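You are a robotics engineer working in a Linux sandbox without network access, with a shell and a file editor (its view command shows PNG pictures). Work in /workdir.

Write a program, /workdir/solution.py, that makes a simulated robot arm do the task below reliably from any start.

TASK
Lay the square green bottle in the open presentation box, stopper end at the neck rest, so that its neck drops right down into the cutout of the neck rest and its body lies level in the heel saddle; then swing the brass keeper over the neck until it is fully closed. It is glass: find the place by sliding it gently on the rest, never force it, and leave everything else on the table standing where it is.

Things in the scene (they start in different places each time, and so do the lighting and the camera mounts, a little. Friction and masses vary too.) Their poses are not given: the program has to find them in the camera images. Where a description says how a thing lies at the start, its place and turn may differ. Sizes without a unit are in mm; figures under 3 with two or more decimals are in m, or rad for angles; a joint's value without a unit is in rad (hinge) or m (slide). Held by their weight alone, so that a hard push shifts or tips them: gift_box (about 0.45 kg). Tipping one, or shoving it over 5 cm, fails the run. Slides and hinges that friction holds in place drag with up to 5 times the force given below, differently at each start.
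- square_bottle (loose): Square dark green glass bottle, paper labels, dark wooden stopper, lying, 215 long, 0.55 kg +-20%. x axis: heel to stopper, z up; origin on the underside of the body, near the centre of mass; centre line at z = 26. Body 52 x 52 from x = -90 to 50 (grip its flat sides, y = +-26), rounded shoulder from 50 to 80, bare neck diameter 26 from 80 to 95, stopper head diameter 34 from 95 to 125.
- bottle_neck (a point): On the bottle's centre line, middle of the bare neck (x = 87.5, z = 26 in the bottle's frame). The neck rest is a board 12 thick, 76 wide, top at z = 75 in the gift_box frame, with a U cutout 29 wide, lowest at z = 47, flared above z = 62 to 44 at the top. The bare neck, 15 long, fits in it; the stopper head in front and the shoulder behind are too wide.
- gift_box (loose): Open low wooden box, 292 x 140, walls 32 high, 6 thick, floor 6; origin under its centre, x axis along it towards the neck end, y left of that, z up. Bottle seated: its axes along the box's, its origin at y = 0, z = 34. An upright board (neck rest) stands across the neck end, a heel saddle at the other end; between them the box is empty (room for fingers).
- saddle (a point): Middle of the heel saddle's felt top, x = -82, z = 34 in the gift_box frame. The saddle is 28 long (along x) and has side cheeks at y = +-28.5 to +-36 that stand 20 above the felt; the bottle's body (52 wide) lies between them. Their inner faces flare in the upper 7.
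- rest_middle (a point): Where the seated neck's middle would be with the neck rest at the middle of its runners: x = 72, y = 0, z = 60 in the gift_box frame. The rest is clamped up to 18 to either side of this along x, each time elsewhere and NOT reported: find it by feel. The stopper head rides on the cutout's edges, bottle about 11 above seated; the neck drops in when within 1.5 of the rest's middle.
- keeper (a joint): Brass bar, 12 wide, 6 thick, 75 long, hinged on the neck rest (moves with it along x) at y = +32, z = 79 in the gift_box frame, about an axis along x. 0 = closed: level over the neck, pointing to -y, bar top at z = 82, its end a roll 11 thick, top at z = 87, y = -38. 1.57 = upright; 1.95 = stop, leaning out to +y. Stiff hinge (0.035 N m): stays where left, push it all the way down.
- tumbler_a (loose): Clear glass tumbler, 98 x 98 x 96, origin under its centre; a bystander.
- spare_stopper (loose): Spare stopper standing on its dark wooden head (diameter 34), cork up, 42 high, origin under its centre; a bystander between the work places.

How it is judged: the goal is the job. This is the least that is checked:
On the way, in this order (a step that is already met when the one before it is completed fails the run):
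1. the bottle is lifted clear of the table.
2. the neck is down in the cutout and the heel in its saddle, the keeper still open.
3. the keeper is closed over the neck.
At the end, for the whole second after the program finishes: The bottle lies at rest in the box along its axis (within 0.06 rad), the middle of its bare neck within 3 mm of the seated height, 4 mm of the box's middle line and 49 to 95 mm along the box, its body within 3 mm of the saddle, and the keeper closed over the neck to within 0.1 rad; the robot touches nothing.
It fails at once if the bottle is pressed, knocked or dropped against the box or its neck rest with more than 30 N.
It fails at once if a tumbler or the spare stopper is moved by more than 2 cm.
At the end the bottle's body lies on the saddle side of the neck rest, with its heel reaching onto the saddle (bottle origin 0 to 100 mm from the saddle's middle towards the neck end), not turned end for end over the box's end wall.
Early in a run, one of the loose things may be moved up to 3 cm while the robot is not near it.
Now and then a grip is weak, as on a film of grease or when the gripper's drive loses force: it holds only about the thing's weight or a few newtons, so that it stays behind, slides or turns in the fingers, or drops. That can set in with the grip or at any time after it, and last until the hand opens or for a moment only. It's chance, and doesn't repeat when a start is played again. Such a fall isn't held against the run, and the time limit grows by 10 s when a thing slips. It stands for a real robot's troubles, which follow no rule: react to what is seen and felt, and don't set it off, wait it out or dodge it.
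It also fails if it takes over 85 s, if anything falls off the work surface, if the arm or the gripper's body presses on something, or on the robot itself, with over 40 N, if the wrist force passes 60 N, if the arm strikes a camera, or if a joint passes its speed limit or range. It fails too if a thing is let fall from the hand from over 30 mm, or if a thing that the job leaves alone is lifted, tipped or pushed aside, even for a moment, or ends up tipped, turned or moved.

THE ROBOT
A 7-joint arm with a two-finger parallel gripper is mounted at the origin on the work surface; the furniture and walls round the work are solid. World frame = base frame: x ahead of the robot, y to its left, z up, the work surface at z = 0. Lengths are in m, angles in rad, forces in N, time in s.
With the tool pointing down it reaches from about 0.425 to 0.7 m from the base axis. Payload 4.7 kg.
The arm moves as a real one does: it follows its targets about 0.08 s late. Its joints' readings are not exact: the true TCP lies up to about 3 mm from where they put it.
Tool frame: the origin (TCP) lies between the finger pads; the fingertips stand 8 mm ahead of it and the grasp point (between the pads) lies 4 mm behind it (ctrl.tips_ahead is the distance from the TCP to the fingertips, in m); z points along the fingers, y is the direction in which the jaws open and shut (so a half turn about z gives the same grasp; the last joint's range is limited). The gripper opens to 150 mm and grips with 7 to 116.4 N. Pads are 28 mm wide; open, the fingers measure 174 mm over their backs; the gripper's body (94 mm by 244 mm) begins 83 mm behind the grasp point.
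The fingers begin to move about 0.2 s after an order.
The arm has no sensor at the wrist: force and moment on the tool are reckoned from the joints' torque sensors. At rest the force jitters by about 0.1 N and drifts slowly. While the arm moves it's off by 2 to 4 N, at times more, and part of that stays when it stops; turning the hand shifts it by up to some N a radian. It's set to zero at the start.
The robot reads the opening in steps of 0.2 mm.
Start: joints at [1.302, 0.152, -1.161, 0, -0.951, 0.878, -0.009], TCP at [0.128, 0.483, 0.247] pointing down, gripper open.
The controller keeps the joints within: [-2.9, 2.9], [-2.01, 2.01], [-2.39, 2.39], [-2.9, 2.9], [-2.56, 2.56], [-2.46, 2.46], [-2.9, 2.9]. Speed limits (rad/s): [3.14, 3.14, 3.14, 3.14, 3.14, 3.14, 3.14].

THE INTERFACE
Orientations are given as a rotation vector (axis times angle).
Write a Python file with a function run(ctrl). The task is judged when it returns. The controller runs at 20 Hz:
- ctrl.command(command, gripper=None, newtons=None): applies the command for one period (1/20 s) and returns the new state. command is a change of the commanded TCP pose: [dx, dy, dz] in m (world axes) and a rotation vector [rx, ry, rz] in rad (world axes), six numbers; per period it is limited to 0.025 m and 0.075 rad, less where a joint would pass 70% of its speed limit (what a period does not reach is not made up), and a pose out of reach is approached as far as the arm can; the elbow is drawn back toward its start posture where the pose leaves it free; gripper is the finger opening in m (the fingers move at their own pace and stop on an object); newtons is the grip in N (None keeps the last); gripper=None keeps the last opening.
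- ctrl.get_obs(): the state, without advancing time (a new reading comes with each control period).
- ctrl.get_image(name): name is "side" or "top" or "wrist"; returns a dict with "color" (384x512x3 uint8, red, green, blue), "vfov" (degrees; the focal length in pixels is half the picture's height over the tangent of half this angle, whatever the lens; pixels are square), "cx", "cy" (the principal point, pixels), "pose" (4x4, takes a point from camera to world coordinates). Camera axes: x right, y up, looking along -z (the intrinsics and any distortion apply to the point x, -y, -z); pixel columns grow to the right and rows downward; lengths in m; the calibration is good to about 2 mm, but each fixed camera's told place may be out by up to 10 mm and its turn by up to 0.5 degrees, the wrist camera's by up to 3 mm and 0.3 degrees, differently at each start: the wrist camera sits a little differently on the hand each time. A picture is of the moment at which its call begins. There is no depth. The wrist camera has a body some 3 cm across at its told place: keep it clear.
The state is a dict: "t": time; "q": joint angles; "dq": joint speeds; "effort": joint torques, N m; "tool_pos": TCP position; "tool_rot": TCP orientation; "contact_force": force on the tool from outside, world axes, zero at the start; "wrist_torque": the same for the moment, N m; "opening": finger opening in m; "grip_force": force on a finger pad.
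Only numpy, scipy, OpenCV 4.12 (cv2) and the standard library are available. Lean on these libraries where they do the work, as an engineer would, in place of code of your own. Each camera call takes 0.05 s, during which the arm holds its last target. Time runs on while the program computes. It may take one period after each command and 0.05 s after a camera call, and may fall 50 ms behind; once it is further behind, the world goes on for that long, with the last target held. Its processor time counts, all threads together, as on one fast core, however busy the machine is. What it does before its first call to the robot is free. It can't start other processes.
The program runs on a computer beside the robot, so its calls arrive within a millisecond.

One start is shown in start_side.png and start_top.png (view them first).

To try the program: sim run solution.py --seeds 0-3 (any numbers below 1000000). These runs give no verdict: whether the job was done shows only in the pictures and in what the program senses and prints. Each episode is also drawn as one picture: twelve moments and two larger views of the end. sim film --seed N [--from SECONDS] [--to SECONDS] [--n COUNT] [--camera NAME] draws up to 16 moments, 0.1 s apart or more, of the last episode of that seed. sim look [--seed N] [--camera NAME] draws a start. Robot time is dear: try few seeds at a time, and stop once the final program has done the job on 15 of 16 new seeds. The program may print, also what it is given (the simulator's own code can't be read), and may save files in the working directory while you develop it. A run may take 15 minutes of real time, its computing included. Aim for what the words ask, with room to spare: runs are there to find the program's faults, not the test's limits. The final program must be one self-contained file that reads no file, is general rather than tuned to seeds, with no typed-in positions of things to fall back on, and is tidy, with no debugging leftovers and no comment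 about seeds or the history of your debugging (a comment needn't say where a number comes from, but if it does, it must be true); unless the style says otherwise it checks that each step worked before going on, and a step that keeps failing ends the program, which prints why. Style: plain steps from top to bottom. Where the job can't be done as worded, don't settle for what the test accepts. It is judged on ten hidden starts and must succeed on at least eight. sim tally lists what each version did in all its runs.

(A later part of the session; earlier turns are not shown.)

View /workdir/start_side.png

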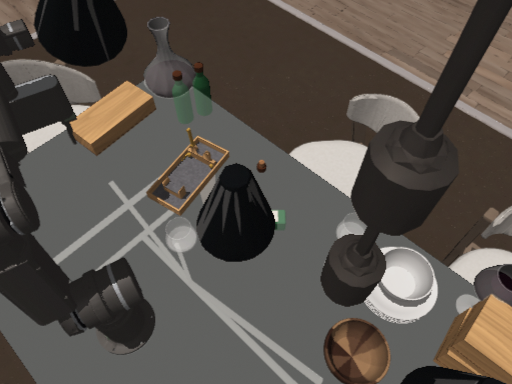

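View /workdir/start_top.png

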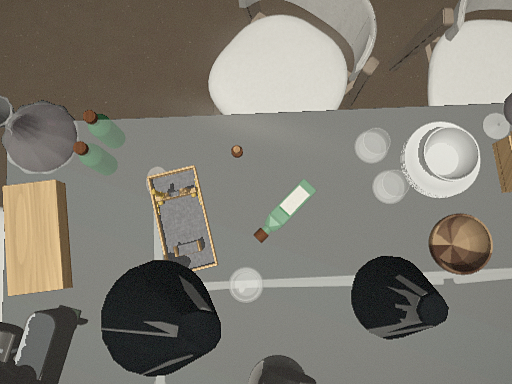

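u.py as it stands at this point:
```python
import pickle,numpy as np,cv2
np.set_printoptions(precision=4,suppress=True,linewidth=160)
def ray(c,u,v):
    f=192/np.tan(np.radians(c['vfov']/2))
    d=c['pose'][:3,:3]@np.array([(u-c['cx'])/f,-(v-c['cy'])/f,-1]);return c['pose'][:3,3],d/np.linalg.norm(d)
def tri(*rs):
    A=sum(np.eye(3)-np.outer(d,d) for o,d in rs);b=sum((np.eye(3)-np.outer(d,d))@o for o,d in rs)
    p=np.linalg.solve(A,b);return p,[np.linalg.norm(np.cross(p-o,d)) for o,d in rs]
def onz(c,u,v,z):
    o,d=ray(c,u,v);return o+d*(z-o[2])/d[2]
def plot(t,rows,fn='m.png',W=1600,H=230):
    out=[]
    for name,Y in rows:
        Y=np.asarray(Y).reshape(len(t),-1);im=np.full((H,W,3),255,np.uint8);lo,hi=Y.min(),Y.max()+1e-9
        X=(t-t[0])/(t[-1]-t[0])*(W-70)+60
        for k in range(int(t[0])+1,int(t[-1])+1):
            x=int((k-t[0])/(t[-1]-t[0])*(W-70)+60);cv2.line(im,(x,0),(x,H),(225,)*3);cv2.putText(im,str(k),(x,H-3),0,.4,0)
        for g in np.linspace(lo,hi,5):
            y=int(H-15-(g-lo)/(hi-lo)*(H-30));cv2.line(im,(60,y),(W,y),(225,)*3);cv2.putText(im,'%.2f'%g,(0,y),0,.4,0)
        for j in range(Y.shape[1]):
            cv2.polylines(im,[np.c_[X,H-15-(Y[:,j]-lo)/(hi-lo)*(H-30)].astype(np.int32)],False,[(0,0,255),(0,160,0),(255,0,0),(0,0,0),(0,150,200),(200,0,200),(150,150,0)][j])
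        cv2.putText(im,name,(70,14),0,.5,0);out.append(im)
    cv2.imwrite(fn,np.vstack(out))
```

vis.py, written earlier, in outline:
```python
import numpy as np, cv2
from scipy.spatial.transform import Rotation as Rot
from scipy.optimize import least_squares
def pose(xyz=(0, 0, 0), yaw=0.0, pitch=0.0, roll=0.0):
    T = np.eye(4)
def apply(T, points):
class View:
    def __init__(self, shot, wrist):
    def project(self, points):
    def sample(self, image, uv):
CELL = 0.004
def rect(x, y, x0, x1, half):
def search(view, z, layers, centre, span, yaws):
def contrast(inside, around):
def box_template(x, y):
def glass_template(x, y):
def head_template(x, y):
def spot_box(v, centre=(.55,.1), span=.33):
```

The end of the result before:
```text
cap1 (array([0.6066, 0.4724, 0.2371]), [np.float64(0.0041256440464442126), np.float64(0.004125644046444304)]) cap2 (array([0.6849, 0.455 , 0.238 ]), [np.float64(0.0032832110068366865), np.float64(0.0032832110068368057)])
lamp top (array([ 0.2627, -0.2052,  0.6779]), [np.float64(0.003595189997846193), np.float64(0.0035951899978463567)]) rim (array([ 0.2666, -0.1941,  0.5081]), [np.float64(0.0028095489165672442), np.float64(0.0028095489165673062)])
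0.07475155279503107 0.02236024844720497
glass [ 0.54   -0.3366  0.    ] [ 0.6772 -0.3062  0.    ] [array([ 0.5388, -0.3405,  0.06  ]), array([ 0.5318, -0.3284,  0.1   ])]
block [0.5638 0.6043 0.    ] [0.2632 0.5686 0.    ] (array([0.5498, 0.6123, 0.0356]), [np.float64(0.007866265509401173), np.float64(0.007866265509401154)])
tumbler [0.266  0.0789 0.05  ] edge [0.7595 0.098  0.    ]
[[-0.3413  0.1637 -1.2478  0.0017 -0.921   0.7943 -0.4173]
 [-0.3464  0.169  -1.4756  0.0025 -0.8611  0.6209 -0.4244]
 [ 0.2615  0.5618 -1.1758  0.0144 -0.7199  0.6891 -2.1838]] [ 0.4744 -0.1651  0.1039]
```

```bash
cd /workdir; for s in $(seq 40 79); do f=$(sim look --seed $s --camera top | awk '{print $2}'); mv $f d/top/$s.png; done
cat > t2.py <<'E'
from u import *; from vis import *
t=pickle.load(open('d/p2.pkl','rb'))[0][0];ref=t['color'].copy()
sift=cv2.SIFT_create(contrastThreshold=.01);m=np.full((384,512),255,np.uint8);m[105:,125:375]=0;m[:100]=0;m[245:,340:]=0;m[290:]=0
k0,d0=sift.detectAndCompute(ref,m);out=[]
for s in range(80):
    im=cv2.imread(f'd/top/{s}.png')[...,::-1].copy();k,d=sift.detectAndCompute(im,None)
    M=cv2.BFMatcher(crossCheck=True).match(d0,d)
    A,inl=cv2.estimateAffinePartial2D(np.float32([k[x.trainIdx].pt for x in M]),np.float32([k0[x.queryIdx].pt for x in M]),ransacReprojThreshold=2)
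    t['color']=cv2.warpAffine(im,A,(512,384));v=View(t,False);a=spot_box(v);b=spot_bottle(v);out.append(a+b)
    print(s,inl.sum(),np.array(a[1:]),np.array(b),'az %.2f %.2f r %.2f %.2f q7 %.2f'%(np.arctan2(a[2],a[1]),np.arctan2(b[2],b[1]),np.hypot(*a[1:3]),np.hypot(*b[1:3]),(b[3]-np.arctan2(b[2],b[1])+np.pi)%(2*np.pi)-np.pi))
np.save('d/dist.npy',out)
E
python3 t2.py;  python3 -c "
import cv2,numpy as np
cv2.imwrite('m.png',np.hstack([cv2.resize(cv2.imread(f'd/top/{i}.png')[80:300,50:270],None,fx=3,fy=3) for i in (7,23,26)]))"
```

View /workdir/m.png

```text
0 6 [ 0.55   -0.116  -0.2716] [ 1.301   0.522   0.252  -2.7216] az -0.21 0.45 r 0.56 0.58 q7 3.11
1 23 [0.45   0.232  0.2184] [ 1.3077  0.462  -0.124   1.3734] az 0.48 -0.26 r 0.51 0.48 q7 1.64
2 5 [ 0.57   -0.06   -0.2016] [1.2145 0.494  0.24   2.1084] az -0.10 0.45 r 0.57 0.55 q7 1.66
3 8 [0.598  0.192  0.0784] [ 1.1425  0.566  -0.144   2.7384] az 0.31 -0.25 r 0.63 0.58 q7 2.99
4 11 [ 0.542  -0.076  -0.2016] [1.2706 0.454  0.244  1.0584] az -0.14 0.49 r 0.55 0.52 q7 0.57
5 10 [ 0.57    0.172  -0.1316] [ 1.2104  0.45   -0.032  -1.8816] az 0.29 -0.07 r 0.60 0.45 q7 -1.81
6 9 [ 0.578  -0.072  -0.0616] [ 0.9152  0.462   0.18   -0.2016] az -0.12 0.37 r 0.58 0.50 q7 -0.57
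7 7 [ 0.49    0.356  -0.1316] [ 1.2813  0.458  -0.148   0.8484] az 0.63 -0.31 r 0.61 0.48 q7 1.16
8 10 [ 0.53   -0.06    0.1484] [1.2649 0.546  0.184  3.0534] az -0.11 0.33 r 0.53 0.58 q7 2.73
9 12 [0.494  0.292  0.1484] [ 1.2533  0.502  -0.012  -0.9366] az 0.53 -0.02 r 0.57 0.50 q7 -0.91
10 18 [ 0.55   -0.136  -0.2016] [ 1.1068  0.442   0.332  -1.1466] az -0.24 0.64 r 0.57 0.55 q7 -1.79
11 7 [ 0.558   0.016  -0.2016] [1.2146 0.594  0.276  2.6334] az 0.03 0.43 r 0.56 0.65 q7 2.20
12 12 [ 0.398   0.328  -0.1316] [ 1.1469  0.446  -0.136   0.5334] az 0.69 -0.30 r 0.52 0.47 q7 0.83
13 12 [ 0.418   0.28   -0.1316] [ 1.0472  0.634  -0.04   -1.9866] az 0.59 -0.06 r 0.50 0.64 q7 -1.92
14 17 [0.586  0.168  0.2184] [ 1.2465  0.662  -0.16   -2.8266] az 0.28 -0.24 r 0.61 0.68 q7 -2.59
15 15 [ 0.59    0.016  -0.2016] [ 1.2135  0.534   0.344  -1.0416] az 0.03 0.57 r 0.59 0.64 q7 -1.61
16 13 [ 0.474   0.228  -0.0616] [ 1.333   0.526  -0.136   3.0534] az 0.45 -0.25 r 0.53 0.54 q7 -2.98
17 13 [ 0.502   0.024  -0.0616] [ 1.1328  0.486   0.256  -0.2016] az 0.05 0.48 r 0.50 0.55 q7 -0.69
18 9 [ 0.558   0.272  -0.2016] [ 1.2974  0.566  -0.012  -2.1966] az 0.45 -0.02 r 0.62 0.57 q7 -2.18
19 18 [ 0.566   0.244  -0.2016] [ 1.2947  0.646  -0.152  -2.7216] az 0.41 -0.23 r 0.62 0.66 q7 -2.49
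20 12 [0.522  0.124  0.0084] [ 1.2482  0.41   -0.096   1.1634] az 0.23 -0.23 r 0.54 0.42 q7 1.39
21 22 [ 0.558  -0.084  -0.2016] [1.088  0.59   0.252  2.7384] az -0.15 0.40 r 0.56 0.64 q7 2.33
22 10 [0.55   0.248  0.0784] [ 1.3068  0.478   0.016  -0.2016] az 0.42 0.03 r 0.60 0.48 q7 -0.24
23 4 [ 0.222  -0.228  -3.1416] [ 0.      0.222  -0.228  -3.1416] az -0.80 -0.80 r 0.32 0.32 q7 -2.34
24 7 [0.57   0.216  0.0084] [ 1.2151  0.43   -0.04   -0.7266] az 0.36 -0.09 r 0.61 0.43 q7 -0.63
25 9 [ 0.494  -0.072  -0.0616] [ 1.1214  0.434   0.216  -0.5166] az -0.14 0.46 r 0.50 0.48 q7 -0.98
26 11 [ 0.502  -0.112   0.0784] [ 1.1218  0.514   0.36   -1.7766] az -0.22 0.61 r 0.51 0.63 q7 -2.39
27 22 [ 0.53    0.22   -0.0616] [ 1.258   0.602  -0.112   0.6384] az 0.39 -0.18 r 0.57 0.61 q7 0.82
28 9 [ 0.502  -0.116  -0.2016] [ 1.2148  0.534   0.132  -1.9866] az -0.23 0.24 r 0.52 0.55 q7 -2.23
29 13 [ 0.546   0.04   -0.1316] [0.8482 0.414  0.324  2.9484] az 0.07 0.66 r 0.55 0.53 q7 2.28
30 175 [ 0.482  -0.168   0.0784] [1.2275 0.586  0.16   2.4234] az -0.34 0.27 r 0.51 0.61 q7 2.16
31 10 [0.438  0.26   0.0084] [ 1.0608  0.55   -0.076   0.3234] az 0.54 -0.14 r 0.51 0.56 q7 0.46
32 11 [ 0.494   0.288  -0.0616] [ 1.228   0.59   -0.188  -0.2016] az 0.53 -0.31 r 0.57 0.62 q7 0.11
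33 18 [ 0.498   0.172  -0.1316] [ 1.2872  0.53   -0.08   -2.7216] az 0.33 -0.15 r 0.53 0.54 q7 -2.57
34 15 [ 0.566  -0.032   0.0784] [1.1134 0.478  0.292  1.2684] az -0.06 0.55 r 0.57 0.56 q7 0.72
35 8 [0.57   0.156  0.2184] [ 1.0753  0.426  -0.084  -0.7266] az 0.27 -0.19 r 0.59 0.43 q7 -0.53
36 13 [ 0.562  -0.128  -0.0616] [1.2436 0.414  0.232  0.7434] az -0.22 0.51 r 0.58 0.47 q7 0.23
37 12 [0.53   0.212  0.0784] [ 1.2525  0.426  -0.108  -0.5166] az 0.38 -0.25 r 0.57 0.44 q7 -0.27
38 6 [ 0.542  -0.052   0.0784] [1.2101 0.478  0.296  0.3234] az -0.10 0.55 r 0.54 0.56 q7 -0.23
39 7 [ 0.466   0.204  -0.0616] [ 1.2851  0.614  -0.176   1.8984] az 0.41 -0.28 r 0.51 0.64 q7 2.18
40 9 [ 0.494   0.28   -0.2016] [ 1.1278  0.634  -0.12   -2.5116] az 0.52 -0.19 r 0.57 0.65 q7 -2.32
41 9 [ 0.506  -0.1     0.1484] [ 0.8803  0.622   0.168  -1.4616] az -0.20 0.26 r 0.52 0.64 q7 -1.73
42 11 [ 0.526  -0.148   0.0784] [ 0.9921  0.522   0.344  -0.6216] az -0.27 0.58 r 0.55 0.63 q7 -1.20
43 12 [ 0.514  -0.088   0.1484] [1.2845 0.658  0.244  2.5284] az -0.17 0.36 r 0.52 0.70 q7 2.17
44 5 [ 0.47   -0.14    0.2184] [ 1.3125  0.518   0.204  -2.3016] az -0.29 0.38 r 0.49 0.56 q7 -2.68
45 7 [ 0.566  -0.092   0.1484] [ 1.2799  0.582   0.152  -2.9316] az -0.16 0.26 r 0.57 0.60 q7 3.10
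46 9 [ 0.574  -0.1     0.0784] [ 1.3088  0.534   0.196  -1.3566] az -0.17 0.35 r 0.58 0.57 q7 -1.71
47 7 [ 0.586   0.044  -0.2016] [ 1.229   0.462   0.256  -1.9866] az 0.07 0.51 r 0.59 0.53 q7 -2.49
48 14 [ 0.566  -0.036   0.0784] [ 1.2876  0.618   0.22   -3.0366] az -0.06 0.34 r 0.57 0.66 q7 2.90
49 7 [ 0.478  -0.18    0.0784] [1.1049 0.618  0.1    2.5284] az -0.36 0.16 r 0.51 0.63 q7 2.37
50 10 [ 0.502  -0.008   0.2184] [ 1.0511  0.382   0.28   -0.3066] az -0.02 0.63 r 0.50 0.47 q7 -0.94
51 7 [ 0.554   0.156  -0.1316] [ 1.2673  0.666  -0.088   1.7934] az 0.27 -0.13 r 0.58 0.67 q7 1.92
52 5 [ 0.494   0.332  -0.2716] [ 1.3029  0.438  -0.088   1.7934] az 0.59 -0.20 r 0.60 0.45 q7 1.99
53 12 [0.562  0.252  0.2184] [ 1.2266  0.59   -0.092  -2.5116] az 0.42 -0.15 r 0.62 0.60 q7 -2.36
54 11 [0.434  0.268  0.0784] [ 0.9678  0.438  -0.048   0.8484] az 0.55 -0.11 r 0.51 0.44 q7 0.96
55 7 [ 0.53    0.268  -0.1316] [ 1.1637  0.51   -0.076   0.5334] az 0.47 -0.15 r 0.59 0.52 q7 0.68
56 8 [ 0.538  -0.136   0.0784] [ 1.2313  0.466   0.284  -1.0416] az -0.25 0.55 r 0.55 0.55 q7 -1.59
57 7 [ 0.57   -0.136  -0.0616] [1.299  0.522  0.172  2.0034] az -0.23 0.32 r 0.59 0.55 q7 1.69
58 12 [ 0.418   0.26   -0.1316] [ 1.0575  0.49   -0.128  -0.3066] az 0.56 -0.26 r 0.49 0.51 q7 -0.05
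59 5 [ 0.39    0.3    -0.0616] [ 1.2458  0.494  -0.084  -1.5666] az 0.66 -0.17 r 0.49 0.50 q7 -1.40
60 5 [0.434  0.244  0.2184] [ 1.239   0.502  -0.228   0.5334] az 0.51 -0.43 r 0.50 0.55 q7 0.96
61 8 [0.454  0.288  0.1484] [ 1.1824  0.61    0.004  -1.6716] az 0.57 0.01 r 0.54 0.61 q7 -1.68
62 5 [ 0.542   0.296  -0.1316] [ 1.3437  0.566   0.036  -0.6216] az 0.50 0.06 r 0.62 0.57 q7 -0.69
63 16 [0.574  0.148  0.0084] [ 1.0204  0.578  -0.048  -1.0416] az 0.25 -0.08 r 0.59 0.58 q7 -0.96
64 8 [ 0.43    0.304  -0.0616] [ 1.244   0.594  -0.06    0.5334] az 0.62 -0.10 r 0.53 0.60 q7 0.63
65 29 [ 0.53    0.232  -0.1316] [ 1.31    0.582  -0.112  -0.0966] az 0.41 -0.19 r 0.58 0.59 q7 0.09
66 5 [0.546  0.272  0.0784] [ 1.0376  0.55   -0.116  -1.7766] az 0.46 -0.21 r 0.61 0.56 q7 -1.57
67 7 [ 0.47    0.196  -0.0616] [ 1.3162  0.458  -0.148   1.0584] az 0.40 -0.31 r 0.51 0.48 q7 1.37
68 5 [0.526  0.032  0.0784] [1.0788 0.526  0.184  0.2184] az 0.06 0.34 r 0.53 0.56 q7 -0.12
69 10 [ 0.526  -0.008   0.1484] [1.1178 0.606  0.16   3.0534] az -0.02 0.26 r 0.53 0.63 q7 2.80
70 4 [0.802  0.384  1.0584] [ 0.4454  0.614   0.396  -0.0966] az 0.45 0.57 r 0.89 0.73 q7 -0.67
71 15 [ 0.606  -0.064   0.0784] [ 0.9201  0.45    0.152  -1.3566] az -0.11 0.33 r 0.61 0.47 q7 -1.68
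72 8 [ 0.53    0.204  -0.2016] [ 1.1168  0.57   -0.004  -1.6716] az 0.37 -0.01 r 0.57 0.57 q7 -1.66
73 10 [0.518  0.136  0.2184] [ 1.311   0.458  -0.028   0.1134] az 0.26 -0.06 r 0.54 0.46 q7 0.17
74 13 [0.49   0.232  0.0784] [ 1.2807  0.482  -0.12   -0.8316] az 0.44 -0.24 r 0.54 0.50 q7 -0.59
75 8 [ 0.606  -0.168   0.0784] [1.1029 0.546  0.288  2.6334] az -0.27 0.49 r 0.63 0.62 q7 2.15
76 8 [ 0.474  -0.14    0.0784] [1.1449 0.578  0.312  2.0034] az -0.29 0.49 r 0.49 0.66 q7 1.51
77 23 [ 0.47    0.212  -0.0616] [ 1.2878  0.638  -0.136  -1.4616] az 0.42 -0.21 r 0.52 0.65 q7 -1.25
78 14 [0.458  0.244  0.1484] [1.0533 0.498  0.052  0.1134] az 0.49 0.10 r 0.52 0.50 q7 0.01
79 6 [ 0.414   0.256  -0.2016] [ 0.8167  0.51   -0.008   1.6884] az 0.55 -0.02 r 0.49 0.51 q7 1.70
```

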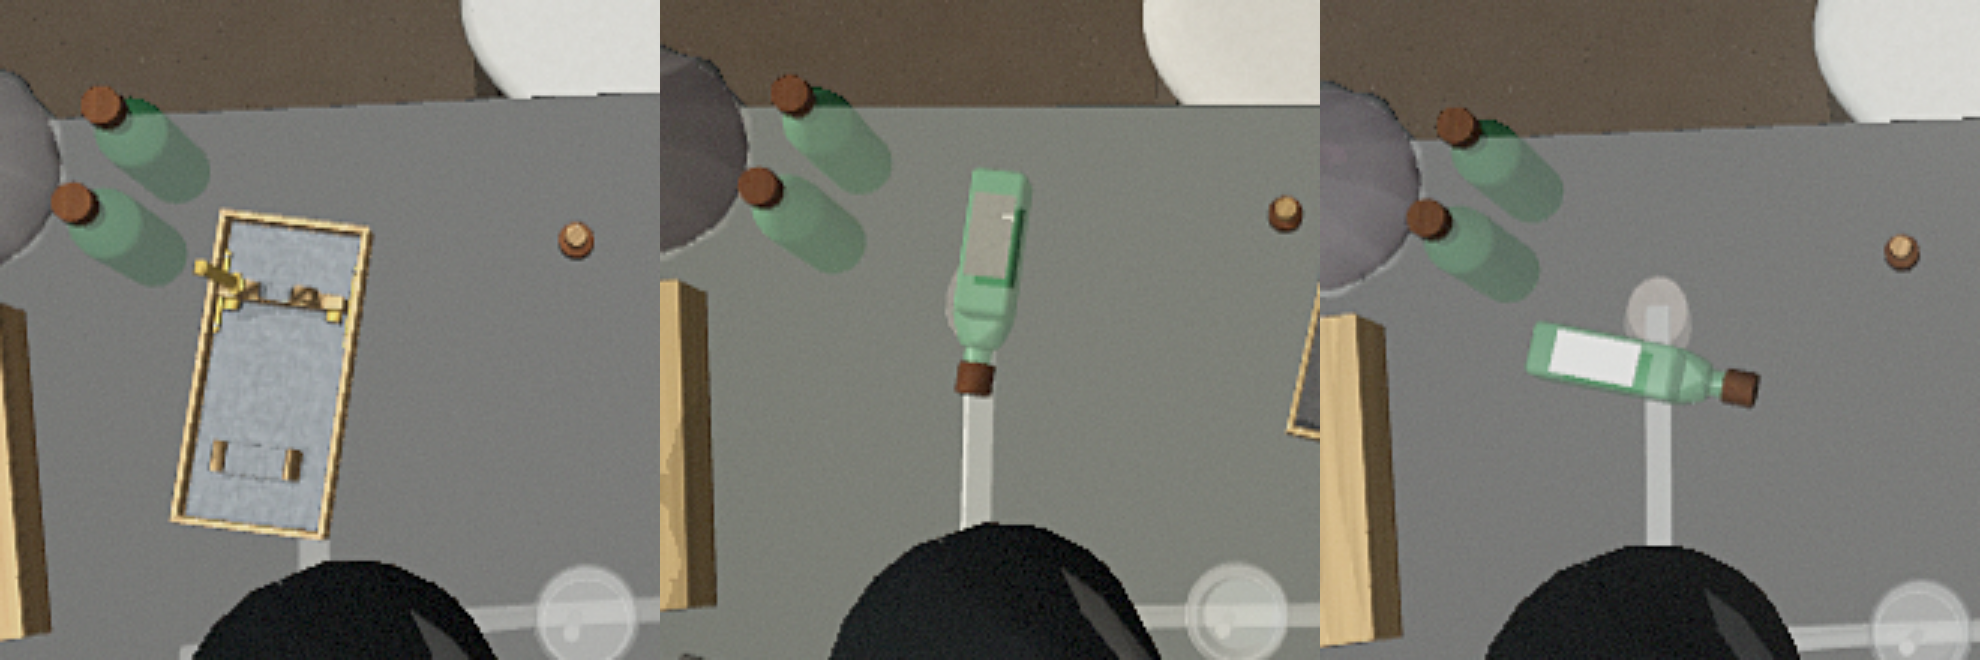

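```bash
cd /workdir; cat > part_vision.py <<'E'
# ---------------------------------------------------------------- geometry

def pose(x=0.0, y=0.0, z=0.0, yaw=0.0, pitch=0.0, roll=0.0):
    T = np.eye(4)
    T[:3, :3] = Rotation.from_euler("ZYX", [yaw, pitch, roll]).as_matrix()
    T[:3, 3] = x, y, z
    return T


def numbers(T):
    """x, y, z, yaw, pitch, roll of a pose."""
    return np.r_[T[:3, 3], Rotation.from_matrix(T[:3, :3]).as_euler("ZYX")]


def apply(T, points):
    return np.asarray(points) @ T[:3, :3].T + T[:3, 3]


def wrap(angle):
    return (angle + np.pi) % (2 * np.pi) - np.pi


def azimuth(T):
    return np.arctan2(T[1, 3], T[0, 3])


def section(x, half, corner):
    """Points round a square with rounded corners (a circle if corner == half) across the x axis."""
    a = (np.arange(32) + 0.5) * np.pi / 16
    ring = np.c_[np.cos(a), np.sin(a)]
    return np.c_[np.full(32, x), corner * ring + (half - corner) * np.sign(ring)]


# The bottle as convex parts about its centre line, each with the colour that tells it from its background.
BOTTLE_PARTS = [
    ("green", np.vstack([section(-0.090, 0.023, 0.003), section(-0.087, 0.026, 0.004), section(0.050, 0.026, 0.004),
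                         section(0.077, 0.018, 0.017), section(0.080, 0.015, 0.015)])),
    ("green", np.vstack([section(0.078, 0.013, 0.013), section(0.097, 0.013, 0.013)])),
    ("brown", np.vstack([section(0.095, 0.017, 0.017), section(0.125, 0.017, 0.017)])),
]


# ---------------------------------------------------------------- vision

class View:
    """One camera picture, its colour contrasts and its projection."""

    def __init__(self, shot, on_wrist):
        rgb = shot["color"].astype(np.float32)
        self.from_world = inv(shot["pose"])
        self.focal = rgb.shape[0] / 2 / np.tan(np.radians(shot["vfov"]) / 2)
        self.centre = np.array([shot["cx"], shot["cy"]])
        r, g, b = cv2.split(rgb)
        total = r + g + b + 30
        self.contrast = {"wood": r - b, "green": g - (r + b) / 2, "brown": r - 1.25 * g}
        self.likeness = {"wood": np.clip(((r - b) / total - 0.03) / 0.10, 0, 1),
                         "green": np.clip(((g - np.maximum(r, b)) / total - 0.02) / 0.04, 0, 1),
                         "brown": np.clip(((r - g) / total - 0.08) / 0.05, 0, 1),
                         "brass": np.clip(((g - b) / total - 0.11) / 0.05, 0, 1) * (r > g)}
        self.clear = np.zeros(r.shape, np.float32)
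        self.clear[2:-2, 2:-2] = 1
        if on_wrist:  # the hand fills these parts of the picture
            self.clear[200:] = 0
            self.clear[172:, 190:322] = 0

    def project(self, points):
        p = apply(self.from_world, points)
        return self.centre + self.focal * np.stack([p[..., 0], -p[..., 1]], -1) / -p[..., 2:]

    def hide(self, bottle):
        """Leave the pixels covered by the bottle out of later measurements."""
        for _, part in BOTTLE_PARTS:
            hull = cv2.convexHull(self.project(apply(bottle, part)).round().astype(np.int32))
            cv2.fillConvexPoly(self.clear, hull, 0)
            cv2.polylines(self.clear, [hull], True, 0, 3)
        return self


def sample(image, pixels):
    return cv2.remap(image, pixels.astype(np.float32), None, cv2.INTER_LINEAR)


def patch(x, y, x0, x1, half):
    return (x >= x0) & (x <= x1) & (abs(y) <= half)


def against(inside, around):
    around = around & ~inside
    return inside / inside.sum() - around / around.sum()


def box_pattern(x, y):
    rim = patch(x, y, -0.148, 0.148, 0.072) & ~patch(x, y, -0.138, 0.138, 0.062)
    beside = patch(x, y, -0.160, 0.160, 0.084) & ~patch(x, y, -0.125, 0.125, 0.050)
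    rest = against(patch(x, y, 0.054, 0.096, 0.050), patch(x, y, -0.050, 0.030, 0.050))
    return {"wood": against(rim, beside) + 0.5 * rest}


def bottle_pattern(x, y):
    label = patch(x, y, -0.068, 0.014, 0.020)
    glass = patch(x, y, -0.090, 0.062, 0.026) | patch(x, y, 0.060, 0.094, 0.015)
    return {"green": against(glass & ~label, patch(x, y, -0.110, 0.125, 0.045) & ~label),
            "brown": 0.5 * against(patch(x, y, 0.095, 0.125, 0.017), patch(x, y, 0.080, 0.140, 0.032))}


def stopper_pattern(x, y):
    return {"wood": (np.hypot(x, y) < 0.017) / 57 - ((np.hypot(x, y) > 0.026) & (np.hypot(x, y) < 0.04)) / 60}


def search(view, pattern, z, centre, span, yaws):
    """Best match of a pattern lying level at height z, within span of centre and in the arm's reach: (score, pose)."""
    cell, n = 0.004, 42
    axis = cell * np.arange(-n - int(span / cell), n + int(span / cell) + 1)
    gx, gy = np.meshgrid(centre[0] + axis, centre[1] + axis)
    pixels = view.project(np.dstack([gx, gy, np.full_like(gx, z)]))
    maps = {name: sample(image * view.clear, pixels) for name, image in view.likeness.items()}
    gx, gy = gx[n:-n, n:-n], gy[n:-n, n:-n]
    in_reach = ((np.hypot(gx, gy) > 0.33) & (np.hypot(gx, gy) < 0.76)).astype(np.uint8)
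    tx, ty = np.meshgrid(*[cell * np.arange(-n, n + 1)] * 2)
    best = 0.0, pose(*centre[:2], z)
    for yaw in yaws:
        layers = pattern(np.cos(yaw) * tx + np.sin(yaw) * ty, np.cos(yaw) * ty - np.sin(yaw) * tx)
        scores = sum(cv2.matchTemplate(maps[k], t.astype(np.float32), cv2.TM_CCORR) for k, t in layers.items())
        _, score, _, (i, j) = cv2.minMaxLoc(scores, in_reach)
        if score > best[0]:
            best = score, pose(gx[j, i], gy[j, i], z, yaw)
    return best


def edge_points(view, T, colour, start, end, spacing=4.0):
    """Points along a model edge and its normal in the picture; the thing lies to the left of start -> end."""
    a, b = view.project(apply(T, [start, end]))
    length = np.linalg.norm(b - a) + 1e-9
    count = max(1, int(length / spacing))
    points = start + np.outer((np.arange(count) + 0.5) / count, np.subtract(end, start))
    return [(colour, p, np.array([a[1] - b[1], b[0] - a[0]]) / length) for p in points]


def rim_edges(view, T):
    corners = np.array([[1, 1, 1], [-1, 1, 1], [-1, -1, 1], [1, -1, 1]]) * [0.146, 0.070, 0.032]
    return [e for i in range(4) for e in edge_points(view, T, "wood", corners[i - 1], corners[i])]


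def bottle_edges(view, T):
    pixels = [view.project(apply(T, part)).astype(np.float32) for _, part in BOTTLE_PARTS]
    hulls = [cv2.convexHull(p, clockwise=True, returnPoints=False).ravel() for p in pixels]
    edges = []
    for k, ((colour, part), hull) in enumerate(zip(BOTTLE_PARTS, hulls)):
        own = [e for i, j in zip(np.roll(hull, 1), hull) for e in edge_points(view, T, colour, part[i], part[j], 3.0)]
        for edge, pixel in zip(own, view.project(apply(T, [e[1] for e in own]))):
            if all(cv2.pointPolygonTest(pixels[m][hulls[m]], tuple(pixel), True) < -1.5 for m in range(3) if m != k):
                edges.append(edge)
    return edges


def find_edges(view, T, edges, reach):
    """For each model edge point, the strongest fall of its colour within reach pixels along its normal."""
    colours, points, normals = map(np.array, zip(*edges))
    steps = np.arange(-reach - 1.5, reach + 1.6, 0.5)
    at = view.project(apply(T, points))
    lines = at[:, None] + steps[:, None] * normals[:, None]
    profile = np.zeros(lines.shape[:2])
    for colour in set(colours):
        profile[colours == colour] = sample(view.contrast[colour], lines[colours == colour])
    fall = profile[:, :-4] - profile[:, 4:]
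    rows, peak = np.arange(len(fall)), 1 + fall[:, 1:-1].argmax(1)
    low, top, high = (fall[rows, peak + i] for i in (-1, 0, 1))
    offset = steps[2:-2][peak] + 0.25 * (high - low) / np.maximum(2 * top - low - high, 1e-6)
    visible = sample(view.clear, lines).min(1) > 0.99
    good = visible & (top > 8) & (top >= low) & (top >= high)
    return points[good], normals[good], (at + offset[:, None] * normals)[good], visible.sum()


def fit(views, edges_of, guess, leeway, reaches=(8, 4, 2.5)):
    """Fit a model's edges to the pictures. leeway: how far x, y, z, yaw, pitch, roll (in the model's
    own frame) may be expected to differ from guess. Returns the pose and the share of edge points confirmed."""
    leeway, x = np.array(leeway), np.zeros(6)

    def misfit(x, found):
        T = guess @ pose(*(x * leeway))
        return np.concatenate([((v.project(apply(T, p)) - at) * n).sum(1) for v, (p, n, at, _) in zip(views, found)])

    for reach in reaches:
        T = guess @ pose(*(x * leeway))
        found = [find_edges(v, T, edges_of(v, T), reach) for v in views]
        if sum(len(f[0]) for f in found) < 20:
            return guess, 0.0
        x = least_squares(lambda x: np.r_[misfit(x, found), 0.5 * x], x, loss="cauchy", f_scale=reach / 5,
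                          max_nfev=10, ftol=1e-3).x
    return guess @ pose(*(x * leeway)), (abs(misfit(x, found)) < 1.2).sum() / sum(f[3] for f in found)


def keeper_frame(box, rest_x, angle):
    """Frame on the keeper's hinge: the bar runs along its -y, with its top towards z."""
    return box @ pose(rest_x, 0.032, 0.079, roll=-angle)


def see_keeper(view, box, angles):
    """Where the rest is clamped along the box and how far its keeper is open: (rest_x, angle, score)."""
    along = np.linspace(-0.015, -0.072, 20)
    xs = np.arange(0.046, 0.098, 0.00025)
    grid = np.dstack([*np.meshgrid(xs, along), np.full((len(along), len(xs)), 0.003)])
    beyond = grid[:4] * [1, 0, 1] + np.array([[[0, -y, 0]] for y in (0.079, 0.081, 0.083, 0.085)])
    brass = view.likeness["brass"] * view.clear
    bar = np.r_[-np.ones(12) / 24, np.ones(48) / 48, -np.ones(12) / 24]
    best = 0.0, 0.0, -1.0
    for angle in angles:
        T = keeper_frame(box, 0.0, angle)
        score = np.convolve(sample(brass, view.project(apply(T, grid))).mean(0)
                            - 0.5 * sample(brass, view.project(apply(T, beyond))).mean(0), bar, "same")
        if score.max() > best[2]:
            best = xs[score.argmax()], angle, score.max()
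    return best
E
cat > hdr.py <<'E'
import cv2
import numpy as np
from numpy.linalg import inv
from scipy.optimize import least_squares
from scipy.spatial.transform import Rotation
cv2.setNumThreads(1)
exec(open('/workdir/part_vision.py').read())
def overlay(shot,items,sc=3,crop=(0,200,110,370)):
    v=View(shot,True);im=cv2.resize(shot['color'][...,::-1],None,fx=sc,fy=sc,interpolation=cv2.INTER_CUBIC)
    for f,T in items:
        P=apply(T,[e[1] for e in f(v,T)]) if callable(f) else apply(T,f)
        for p in v.project(P): cv2.circle(im,tuple(np.int32((p+.5)*sc-.5+.5)),1,(255,0,255),-1)
    return im[crop[0]*sc:crop[1]*sc,crop[2]*sc:crop[3]*sc]
KP=np.array([[x,y,.003] for x in(-.006,.006) for y in np.linspace(0,-.075,16)])
E
cat > t3.py <<'E'
from u import *; from hdr import *; import time
D,L=pickle.load(open('d/p2.pkl','rb'));O=[]
def tool(d):
    T=np.eye(4);T[:3,:3]=Rotation.from_rotvec(d['obs']['tool_rot']).as_matrix();T[:3,3]=d['obs']['tool_pos'];return T@pose(yaw=np.pi,roll=np.pi)
for i in (5,6,7):
    v=View(D[i],True);t0=time.process_time()
    s,B=search(v,bottle_pattern,.035,(.586,.16),.07,2.42+np.arange(-.4,.4,.05));B[2,3]=.026;t1=time.process_time()
    B1,q=fit([v],bottle_edges,B,[.02,.02,0,.1,0,0]);t2=time.process_time()
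    B2,q2=fit([v],bottle_edges,B,[.02,.02,.02,.1,.2,0])
    print(i,s,numbers(B),numbers(B1),q,numbers(B2),q2,t1-t0,t2-t1);O.append(overlay(D[i],[(bottle_edges,B1)]))
H={}
for i in (8,9,10,11,12,15):
    v=View(D[i],True);T=tool(D[i])
    B,q=fit([v],bottle_edges,T@pose(z=.001),[.01,.003,.01,.02,0,0]);H[i]=B
    B2,q2=fit([v],bottle_edges,T@pose(z=.001),[.01,.003,.01,.02,.1,0]);
    print(i,numbers(inv(T)@B)*1e3,q,numbers(inv(T)@B2)*1e3,q2)
    if i in(8,):O.append(overlay(D[i],[(bottle_edges,B)]))
for i in (2,11,12,15):
    v=View(D[i],True)
    if i in H:v.hide(H[i])
    t0=time.process_time()
    s,B=search(v,box_pattern,.032,(.48,-.17),.06,np.arange(-.3,.3,.03));B[2,3]=0;t1=time.process_time()
    B1,q=fit([v],rim_edges,B,[.02,.02,.005,.1,0,0]);t2=time.process_time()
    k=see_keeper(v,B1,np.arange(1.2,2,.02));t3=time.process_time()
    print(i,s,numbers(B),numbers(B1),q,np.array(k),t1-t0,t2-t1,t3-t2)
    if i in(2,12):O.append(overlay(D[i],[(rim_edges,B1),(KP,keeper_frame(B1,*k[:2]))]))
cv2.imwrite('m.png',np.vstack([np.hstack(O[i:i+2]) for i in (0,2,4)]))
E
python3 t3.py
```

View /workdir/m.png

```text
5 1.0357211828231812 [0.594 0.168 0.026 2.42  0.    0.   ] [0.5938 0.1667 0.026  2.4215 0.     0.    ] 0.9196428571428571 [0.5905 0.1695 0.014  2.4146 0.0437 0.    ] 0.9826086956521739 0.03780345100000004 0.04016782699999988
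6 0.7897971868515015 [0.594 0.164 0.026 2.37  0.    0.   ] [0.5944 0.1673 0.026  2.4235 0.     0.    ] 0.7155963302752294 [0.5921 0.1684 0.0181 2.4167 0.0095 0.    ] 0.9636363636363636 0.034977072 0.04107159100000013
7 0.6445591449737549 [0.598 0.172 0.026 2.47  0.    0.   ] [0.5959 0.1649 0.026  2.4068 0.     0.    ] 0.5333333333333333 [ 0.5945  0.166   0.0179  2.4098 -0.0045  0.    ] 0.7211538461538461 0.037815850999999956 0.047986835000000116
8 [ -2.2263   0.6253  -7.4419 -34.5292   0.       0.    ] 0.7450980392156863 [ -2.928    0.2808  -0.4481 -31.0662  55.2208  -0.    ] 0.7307692307692307
9 [ -2.3863   0.695   -7.212  -35.6186   0.       0.    ] 0.7352941176470589 [ -3.0133  -0.0461   0.6843 -28.4677  65.5655   0.    ] 0.7572815533980582
10 [ -2.4043   0.2446  -6.9118 -32.9574   0.       0.    ] 0.7647058823529411 [ -3.0015   0.1525  -0.3892 -31.7553  54.2691   0.    ] 0.7596153846153846
11 [ -2.3961  -0.834   -7.3016 -23.1266   0.       0.    ] 0.7843137254901961 [ -2.8067  -0.6942  -2.4584 -24.2585  42.8239  -0.    ] 0.7692307692307693
12 [ -2.5999  -0.0396  -6.8273 -28.8998   0.       0.    ] 0.7843137254901961 [ -3.0119   0.0805  -1.5703 -29.9052  46.8421   0.    ] 0.7403846153846154
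15 [ -2.4969  -0.6421  -6.5515 -24.6897   0.       0.    ] 0.7450980392156863 [ -3.1215  -0.5114   1.3914 -25.7096  68.9148  -0.    ] 0.8137254901960784
2 0.4271100163459778 [ 0.468 -0.142  0.     0.06   0.     0.   ] [ 0.4682 -0.1418 -0.0033  0.0508  0.      0.    ] 0.9625 [0.0745 1.72   0.4301] 0.02620486700000013 0.017218979999999995 0.016831083000000024
11 0.275776207447052 [ 0.468 -0.146  0.     0.09   0.     0.   ] [ 0.4683 -0.1419 -0.0036  0.0511  0.      0.    ] 0.9444444444444444 [0.0743 1.74   0.3423] 0.027072233000000168 0.01947228600000006 0.01672407699999967
12 0.3344051241874695 [ 0.464 -0.146  0.     0.06   0.     0.   ] [ 0.4681 -0.1422 -0.0031  0.0494  0.      0.    ] 0.9619047619047619 [0.0753 1.72   0.4199] 0.026372775000000015 0.022393716999999924 0.016343109000000133
15 0.2799989581108093 [ 0.468 -0.146  0.     0.09   0.     0.   ] [ 0.468  -0.1423 -0.0032  0.05    0.      0.    ] 0.9540229885057471 [0.0748 1.72   0.4488] 0.02625686699999985 0.021537471000000252 0.015817735999999805
```

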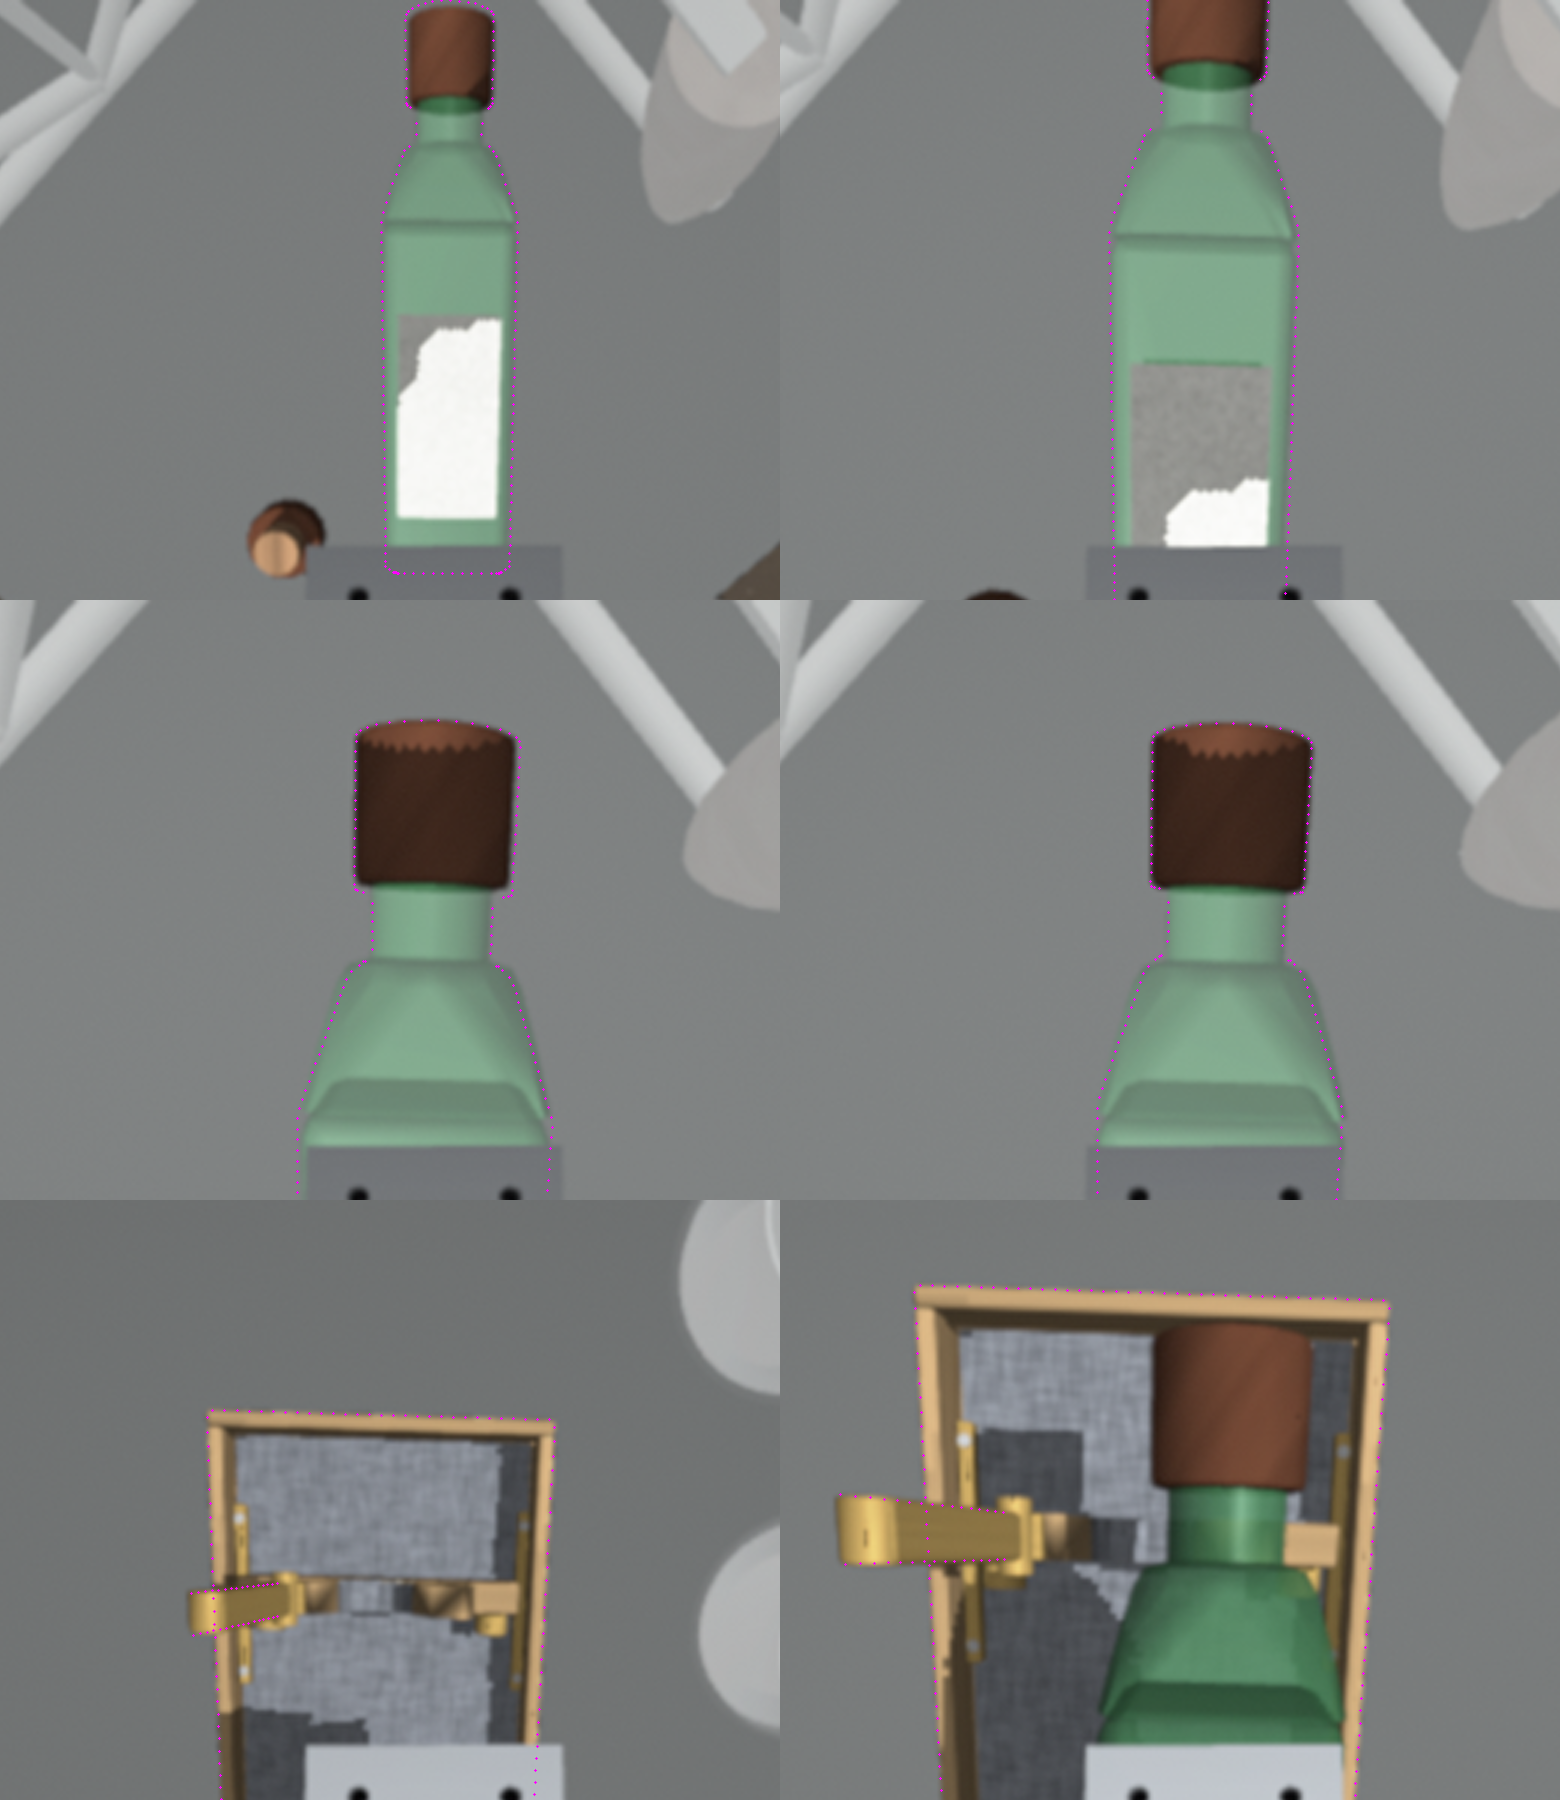

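```bash
cd /workdir; cat > t4.py <<'E'
from u import *; from hdr import *; import hdr
D,L=pickle.load(open('d/p2.pkl','rb'));O=[]
for i,g in ((5,(.5938,.1667,.0228,2.42)),(6,(.594,.167,.0228,2.42)),(7,(.5955,.165,.0228,2.41))):
    v=View(D[i],True)
    B,q=fit([v],bottle_edges,pose(*g),[.02,.02,0,.1,0,0])
    p,n,at,_=find_edges(v,B,bottle_edges(v,B),4)
    r=-((v.project(apply(B,p))-at)*n).sum(1)*(D[i]['pose'][2,3]-.03)/v.focal*1e3
    print(i,numbers(B))
    for a,b in ((-80,-40),(-40,0),(0,40),(40,52),(52,60),(60,68),(68,76),(76,79),(79,81),(81,94),(94,96),(96,124),(124,126)):
        m=(p[:,0]*1e3>=a)&(p[:,0]*1e3<b)
        if m.any():print('  ',a,b,m.sum(),'out by %.2f'%np.median(r[m]),np.abs(p[m,1:]).mean(0)*1e3)
E
python3 t4.py
```

```text
5 [0.5928 0.1672 0.0228 2.416  0.     0.    ]
   -80 -40 14 out by -0.62 [25.9807 22.3921]
   -40 0 22 out by -0.59 [25.9807 22.3921]
   0 40 22 out by -0.52 [25.9807 22.3921]
   40 52 8 out by -0.86 [25.8368 22.0398]
   52 60 4 out by -0.55 [23.6771 16.7561]
   60 68 4 out by 0.31 [21.3735 11.1202]
   68 76 4 out by 0.25 [19.0699  5.4843]
   76 79 4 out by -0.70 [16.7021  4.7226]
   81 94 4 out by -0.45 [12.9374  1.2742]
   94 96 6 out by -0.78 [16.3805  3.2583]
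   96 124 18 out by -0.96 [16.9181  1.6663]
   124 126 2 out by -2.26 [16.5931  3.3006]
6 [0.5933 0.1674 0.0228 2.4163 0.     0.    ]
   -40 0 22 out by -0.60 [25.9807 22.3921]
   0 40 30 out by -0.46 [25.9807 22.3921]
   40 52 10 out by -1.15 [25.9001 22.1948]
   52 60 6 out by -0.67 [23.9651 17.4606]
   60 68 6 out by 0.15 [21.5463 11.5429]
   68 76 6 out by 0.41 [19.1275  5.6252]
   76 79 4 out by -0.84 [16.7021  4.7226]
   81 94 6 out by -0.23 [12.9374  1.2742]
   94 96 6 out by -0.52 [16.3805  3.2583]
   96 124 14 out by -0.50 [16.9181  1.6663]
7 [0.5954 0.1653 0.0228 2.4092 0.     0.    ]
   40 52 2 out by -1.07 [25.8464 22.0633]
   52 60 10 out by 0.04 [24.0995 17.7894]
   60 68 8 out by 1.02 [21.6807 11.8717]
   68 76 8 out by 1.45 [19.5307  6.6114]
   76 79 4 out by 1.11 [17.6787  2.8456]
   79 81 6 out by -0.31 [15.0814  1.5605]
   81 94 12 out by -0.10 [12.9374  1.2742]
   94 96 8 out by -1.40 [16.5149  2.8603]
   96 124 28 out by -0.30 [16.9181  1.6663]
   124 126 17 out by -0.11 [11.0995 10.3003]
```

```bash
cd /workdir; cat > t5.py <<'E'
from u import *; from hdr import *; import hdr
from scipy.optimize import minimize
D,L=pickle.load(open('d/p2.pkl','rb'));O=[]
def parts(a):
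    a=np.array(a)/1e3
    return [("green", np.vstack([section(-0.090, a[0]-.003, 0.003), section(-0.087, a[0], a[1]), section(0.045, a[0], a[1]),
      section(0.062, a[2], a[3]),section(0.076, a[4], a[4]), section(0.080, a[5], a[5])])),
    ("green", np.vstack([section(0.078, a[6],a[6]), section(0.097, a[6],a[6])])),
    ("brown", np.vstack([section(0.095, a[7]-.001,a[7]-.001),section(0.096, a[7],a[7]), section(0.124, a[7],a[7]),section(0.125, a[7]-.001,a[7]-.001)]))]
a=np.array([25.6,5,23,13,19,15,12.9,16.7])
G={5:(.5938,.1667,.0228,2.416),6:(.594,.167,.0228,2.416),7:(.5955,.165,.0228,2.41),8:(.5955,.165,.0228,2.41)}
V={i:View(D[i],True) for i in G}
for it in range(4):
    hdr.BOTTLE_PARTS[:]=parts(a);F={}
    for i in G:
        B,q=fit([V[i]],bottle_edges,pose(*G[i]),[.02,.02,0,.1,0,0]);F[i]=B,find_edges(V[i],B,bottle_edges(V[i],B),3)[2];print(i,numbers(B),q)
    def res(a):
        r=[]
        for i,(B,at) in F.items():
            H=[cv2.convexHull(V[i].project(apply(B,p)).astype(np.float32)) for _,p in parts(a)]
            r+=[max(cv2.pointPolygonTest(h,tuple(x),True) for h in H) for x in at]
        return np.array(r)
    s=least_squares(res,a,diff_step=3e-3,loss='soft_l1',f_scale=.3);a=s.x;print(a,np.std(s.fun))
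def tool(d):
    T=np.eye(4);T[:3,:3]=Rotation.from_rotvec(d['obs']['tool_rot']).as_matrix();T[:3,3]=d['obs']['tool_pos'];return T@pose(yaw=np.pi,roll=np.pi)
for i in (8,9,10,11,12,15):
    v=View(D[i],True);T=tool(D[i])
    B,q=fit([v],bottle_edges,T@pose(z=.001),[.01,.003,.01,.02,0,0])
    B2,q2=fit([v],bottle_edges,T@pose(z=.001),[.01,.003,.01,.02,.1,0]);
    print(i,numbers(inv(T)@B)*1e3,q,numbers(inv(T)@B2)*1e3,q2,numbers(T))
for i in (5,6):print(numbers(fit([V[i]],bottle_edges,pose(*G[i]),[.02,.02,.02,.1,.2,0])[0]))
print(numbers(fit([V[5],V[6]],bottle_edges,pose(*G[i]),[.02,.02,.02,.1,.2,0])[0]))
E
python3 t5.py
```

```text
5 [0.5931 0.1669 0.0228 2.4152 0.     0.    ] 1.0
6 [0.5937 0.167  0.0228 2.4159 0.     0.    ] 0.990990990990991
7 [0.595  0.1656 0.0228 2.4096 0.     0.    ] 0.8543689320388349
8 [0.5983 0.168  0.0228 2.4073 0.     0.    ] 0.9019607843137255
[25.2814  0.0063 24.3809 22.2055 19.4987 13.6338 12.8236 16.6428] 0.35535881130326813
5 [0.5936 0.1665 0.0228 2.4146 0.     0.    ] 1.0
6 [0.594  0.1668 0.0228 2.417  0.     0.    ] 0.990990990990991
7 [0.5951 0.1658 0.0228 2.4116 0.     0.    ] 0.9901960784313726
8 [0.5986 0.1684 0.0228 2.4113 0.     0.    ] 0.9803921568627451
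[25.2734  0.3157 24.1641 19.9795 19.6157 14.0118 12.8518 16.6464] 0.3308417011387652
5 [0.5936 0.1665 0.0228 2.4145 0.     0.    ] 1.0
6 [0.5941 0.1667 0.0228 2.4167 0.     0.    ] 0.990990990990991
7 [0.5952 0.1658 0.0228 2.4122 0.     0.    ] 0.9903846153846154
8 [0.5986 0.1683 0.0228 2.4107 0.     0.    ] 0.9807692307692307
[25.3342  0.9429 24.0099 18.0598 19.689  13.5654 12.8469 16.6465] 0.3472040970248896
5 [0.5937 0.1665 0.0228 2.4146 0.     0.    ] 1.0
6 [0.5942 0.1667 0.0228 2.4166 0.     0.    ] 0.990990990990991
7 [0.5952 0.1658 0.0228 2.4123 0.     0.    ] 0.9901960784313726
8 [0.5986 0.1683 0.0228 2.4107 0.     0.    ] 0.9803921568627451
[25.3112  0.6818 23.9814 17.5569 19.6727 14.2467 12.8454 16.6423] 0.33266683703266753
8 [ -2.6346   0.1925  -3.7461 -29.9772   0.       0.    ] 0.9803921568627451 [ -2.5921   0.0975  -4.5144 -29.072   -8.0868   0.    ] 0.9705882352941176 [ 0.5967  0.1702  0.0251  2.4418 -0.0145 -0.005 ]
9 [ -2.7296   0.0459  -3.6362 -29.1714   0.       0.    ] 0.9803921568627451 [ -2.6614   0.0259  -4.4612 -28.9807  -7.6141   0.    ] 0.9705882352941176 [ 0.5967  0.171   0.0544  2.4431 -0.0143 -0.0055]
10 [ -2.8119  -0.0519  -3.208  -29.715    0.       0.    ] 0.9901960784313726 [ -2.7627  -0.0644  -3.8675 -29.6043  -6.159    0.    ] 0.9705882352941176 [ 0.5947  0.1704  0.2052  2.4433 -0.016  -0.0025]
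11 [ -2.8092  -0.3504  -3.5181 -27.3192   0.       0.    ] 0.9901960784313726 [ -2.7022  -0.3245  -5.0875 -27.5073 -16.9613  -0.    ] 0.9803921568627451 [ 0.4843 -0.1656  0.2039  0.0775 -0.0145 -0.0046]
12 [ -3.121    0.0197  -3.0662 -29.2219   0.       0.    ] 1.0 [ -3.0276   0.07    -4.2144 -29.7388 -10.9242   0.    ] 1.0 [ 0.4634 -0.1653  0.1142  0.0779 -0.0123 -0.0039]
15 [ -2.8403  -0.0197  -3.3251 -30.1284   0.       0.    ] 0.9803921568627451 [ -2.7278  -0.0301  -4.9953 -30.0763 -17.8112   0.    ] 0.9509803921568627 [ 0.4744 -0.1651  0.1039  0.0779 -0.0147 -0.0039]
[0.5928 0.1672 0.0217 2.4145 0.0252 0.    ]
[0.5939 0.1669 0.0227 2.4165 0.0156 0.    ]
[0.5934 0.167  0.0216 2.4153 0.015  0.    ]
```

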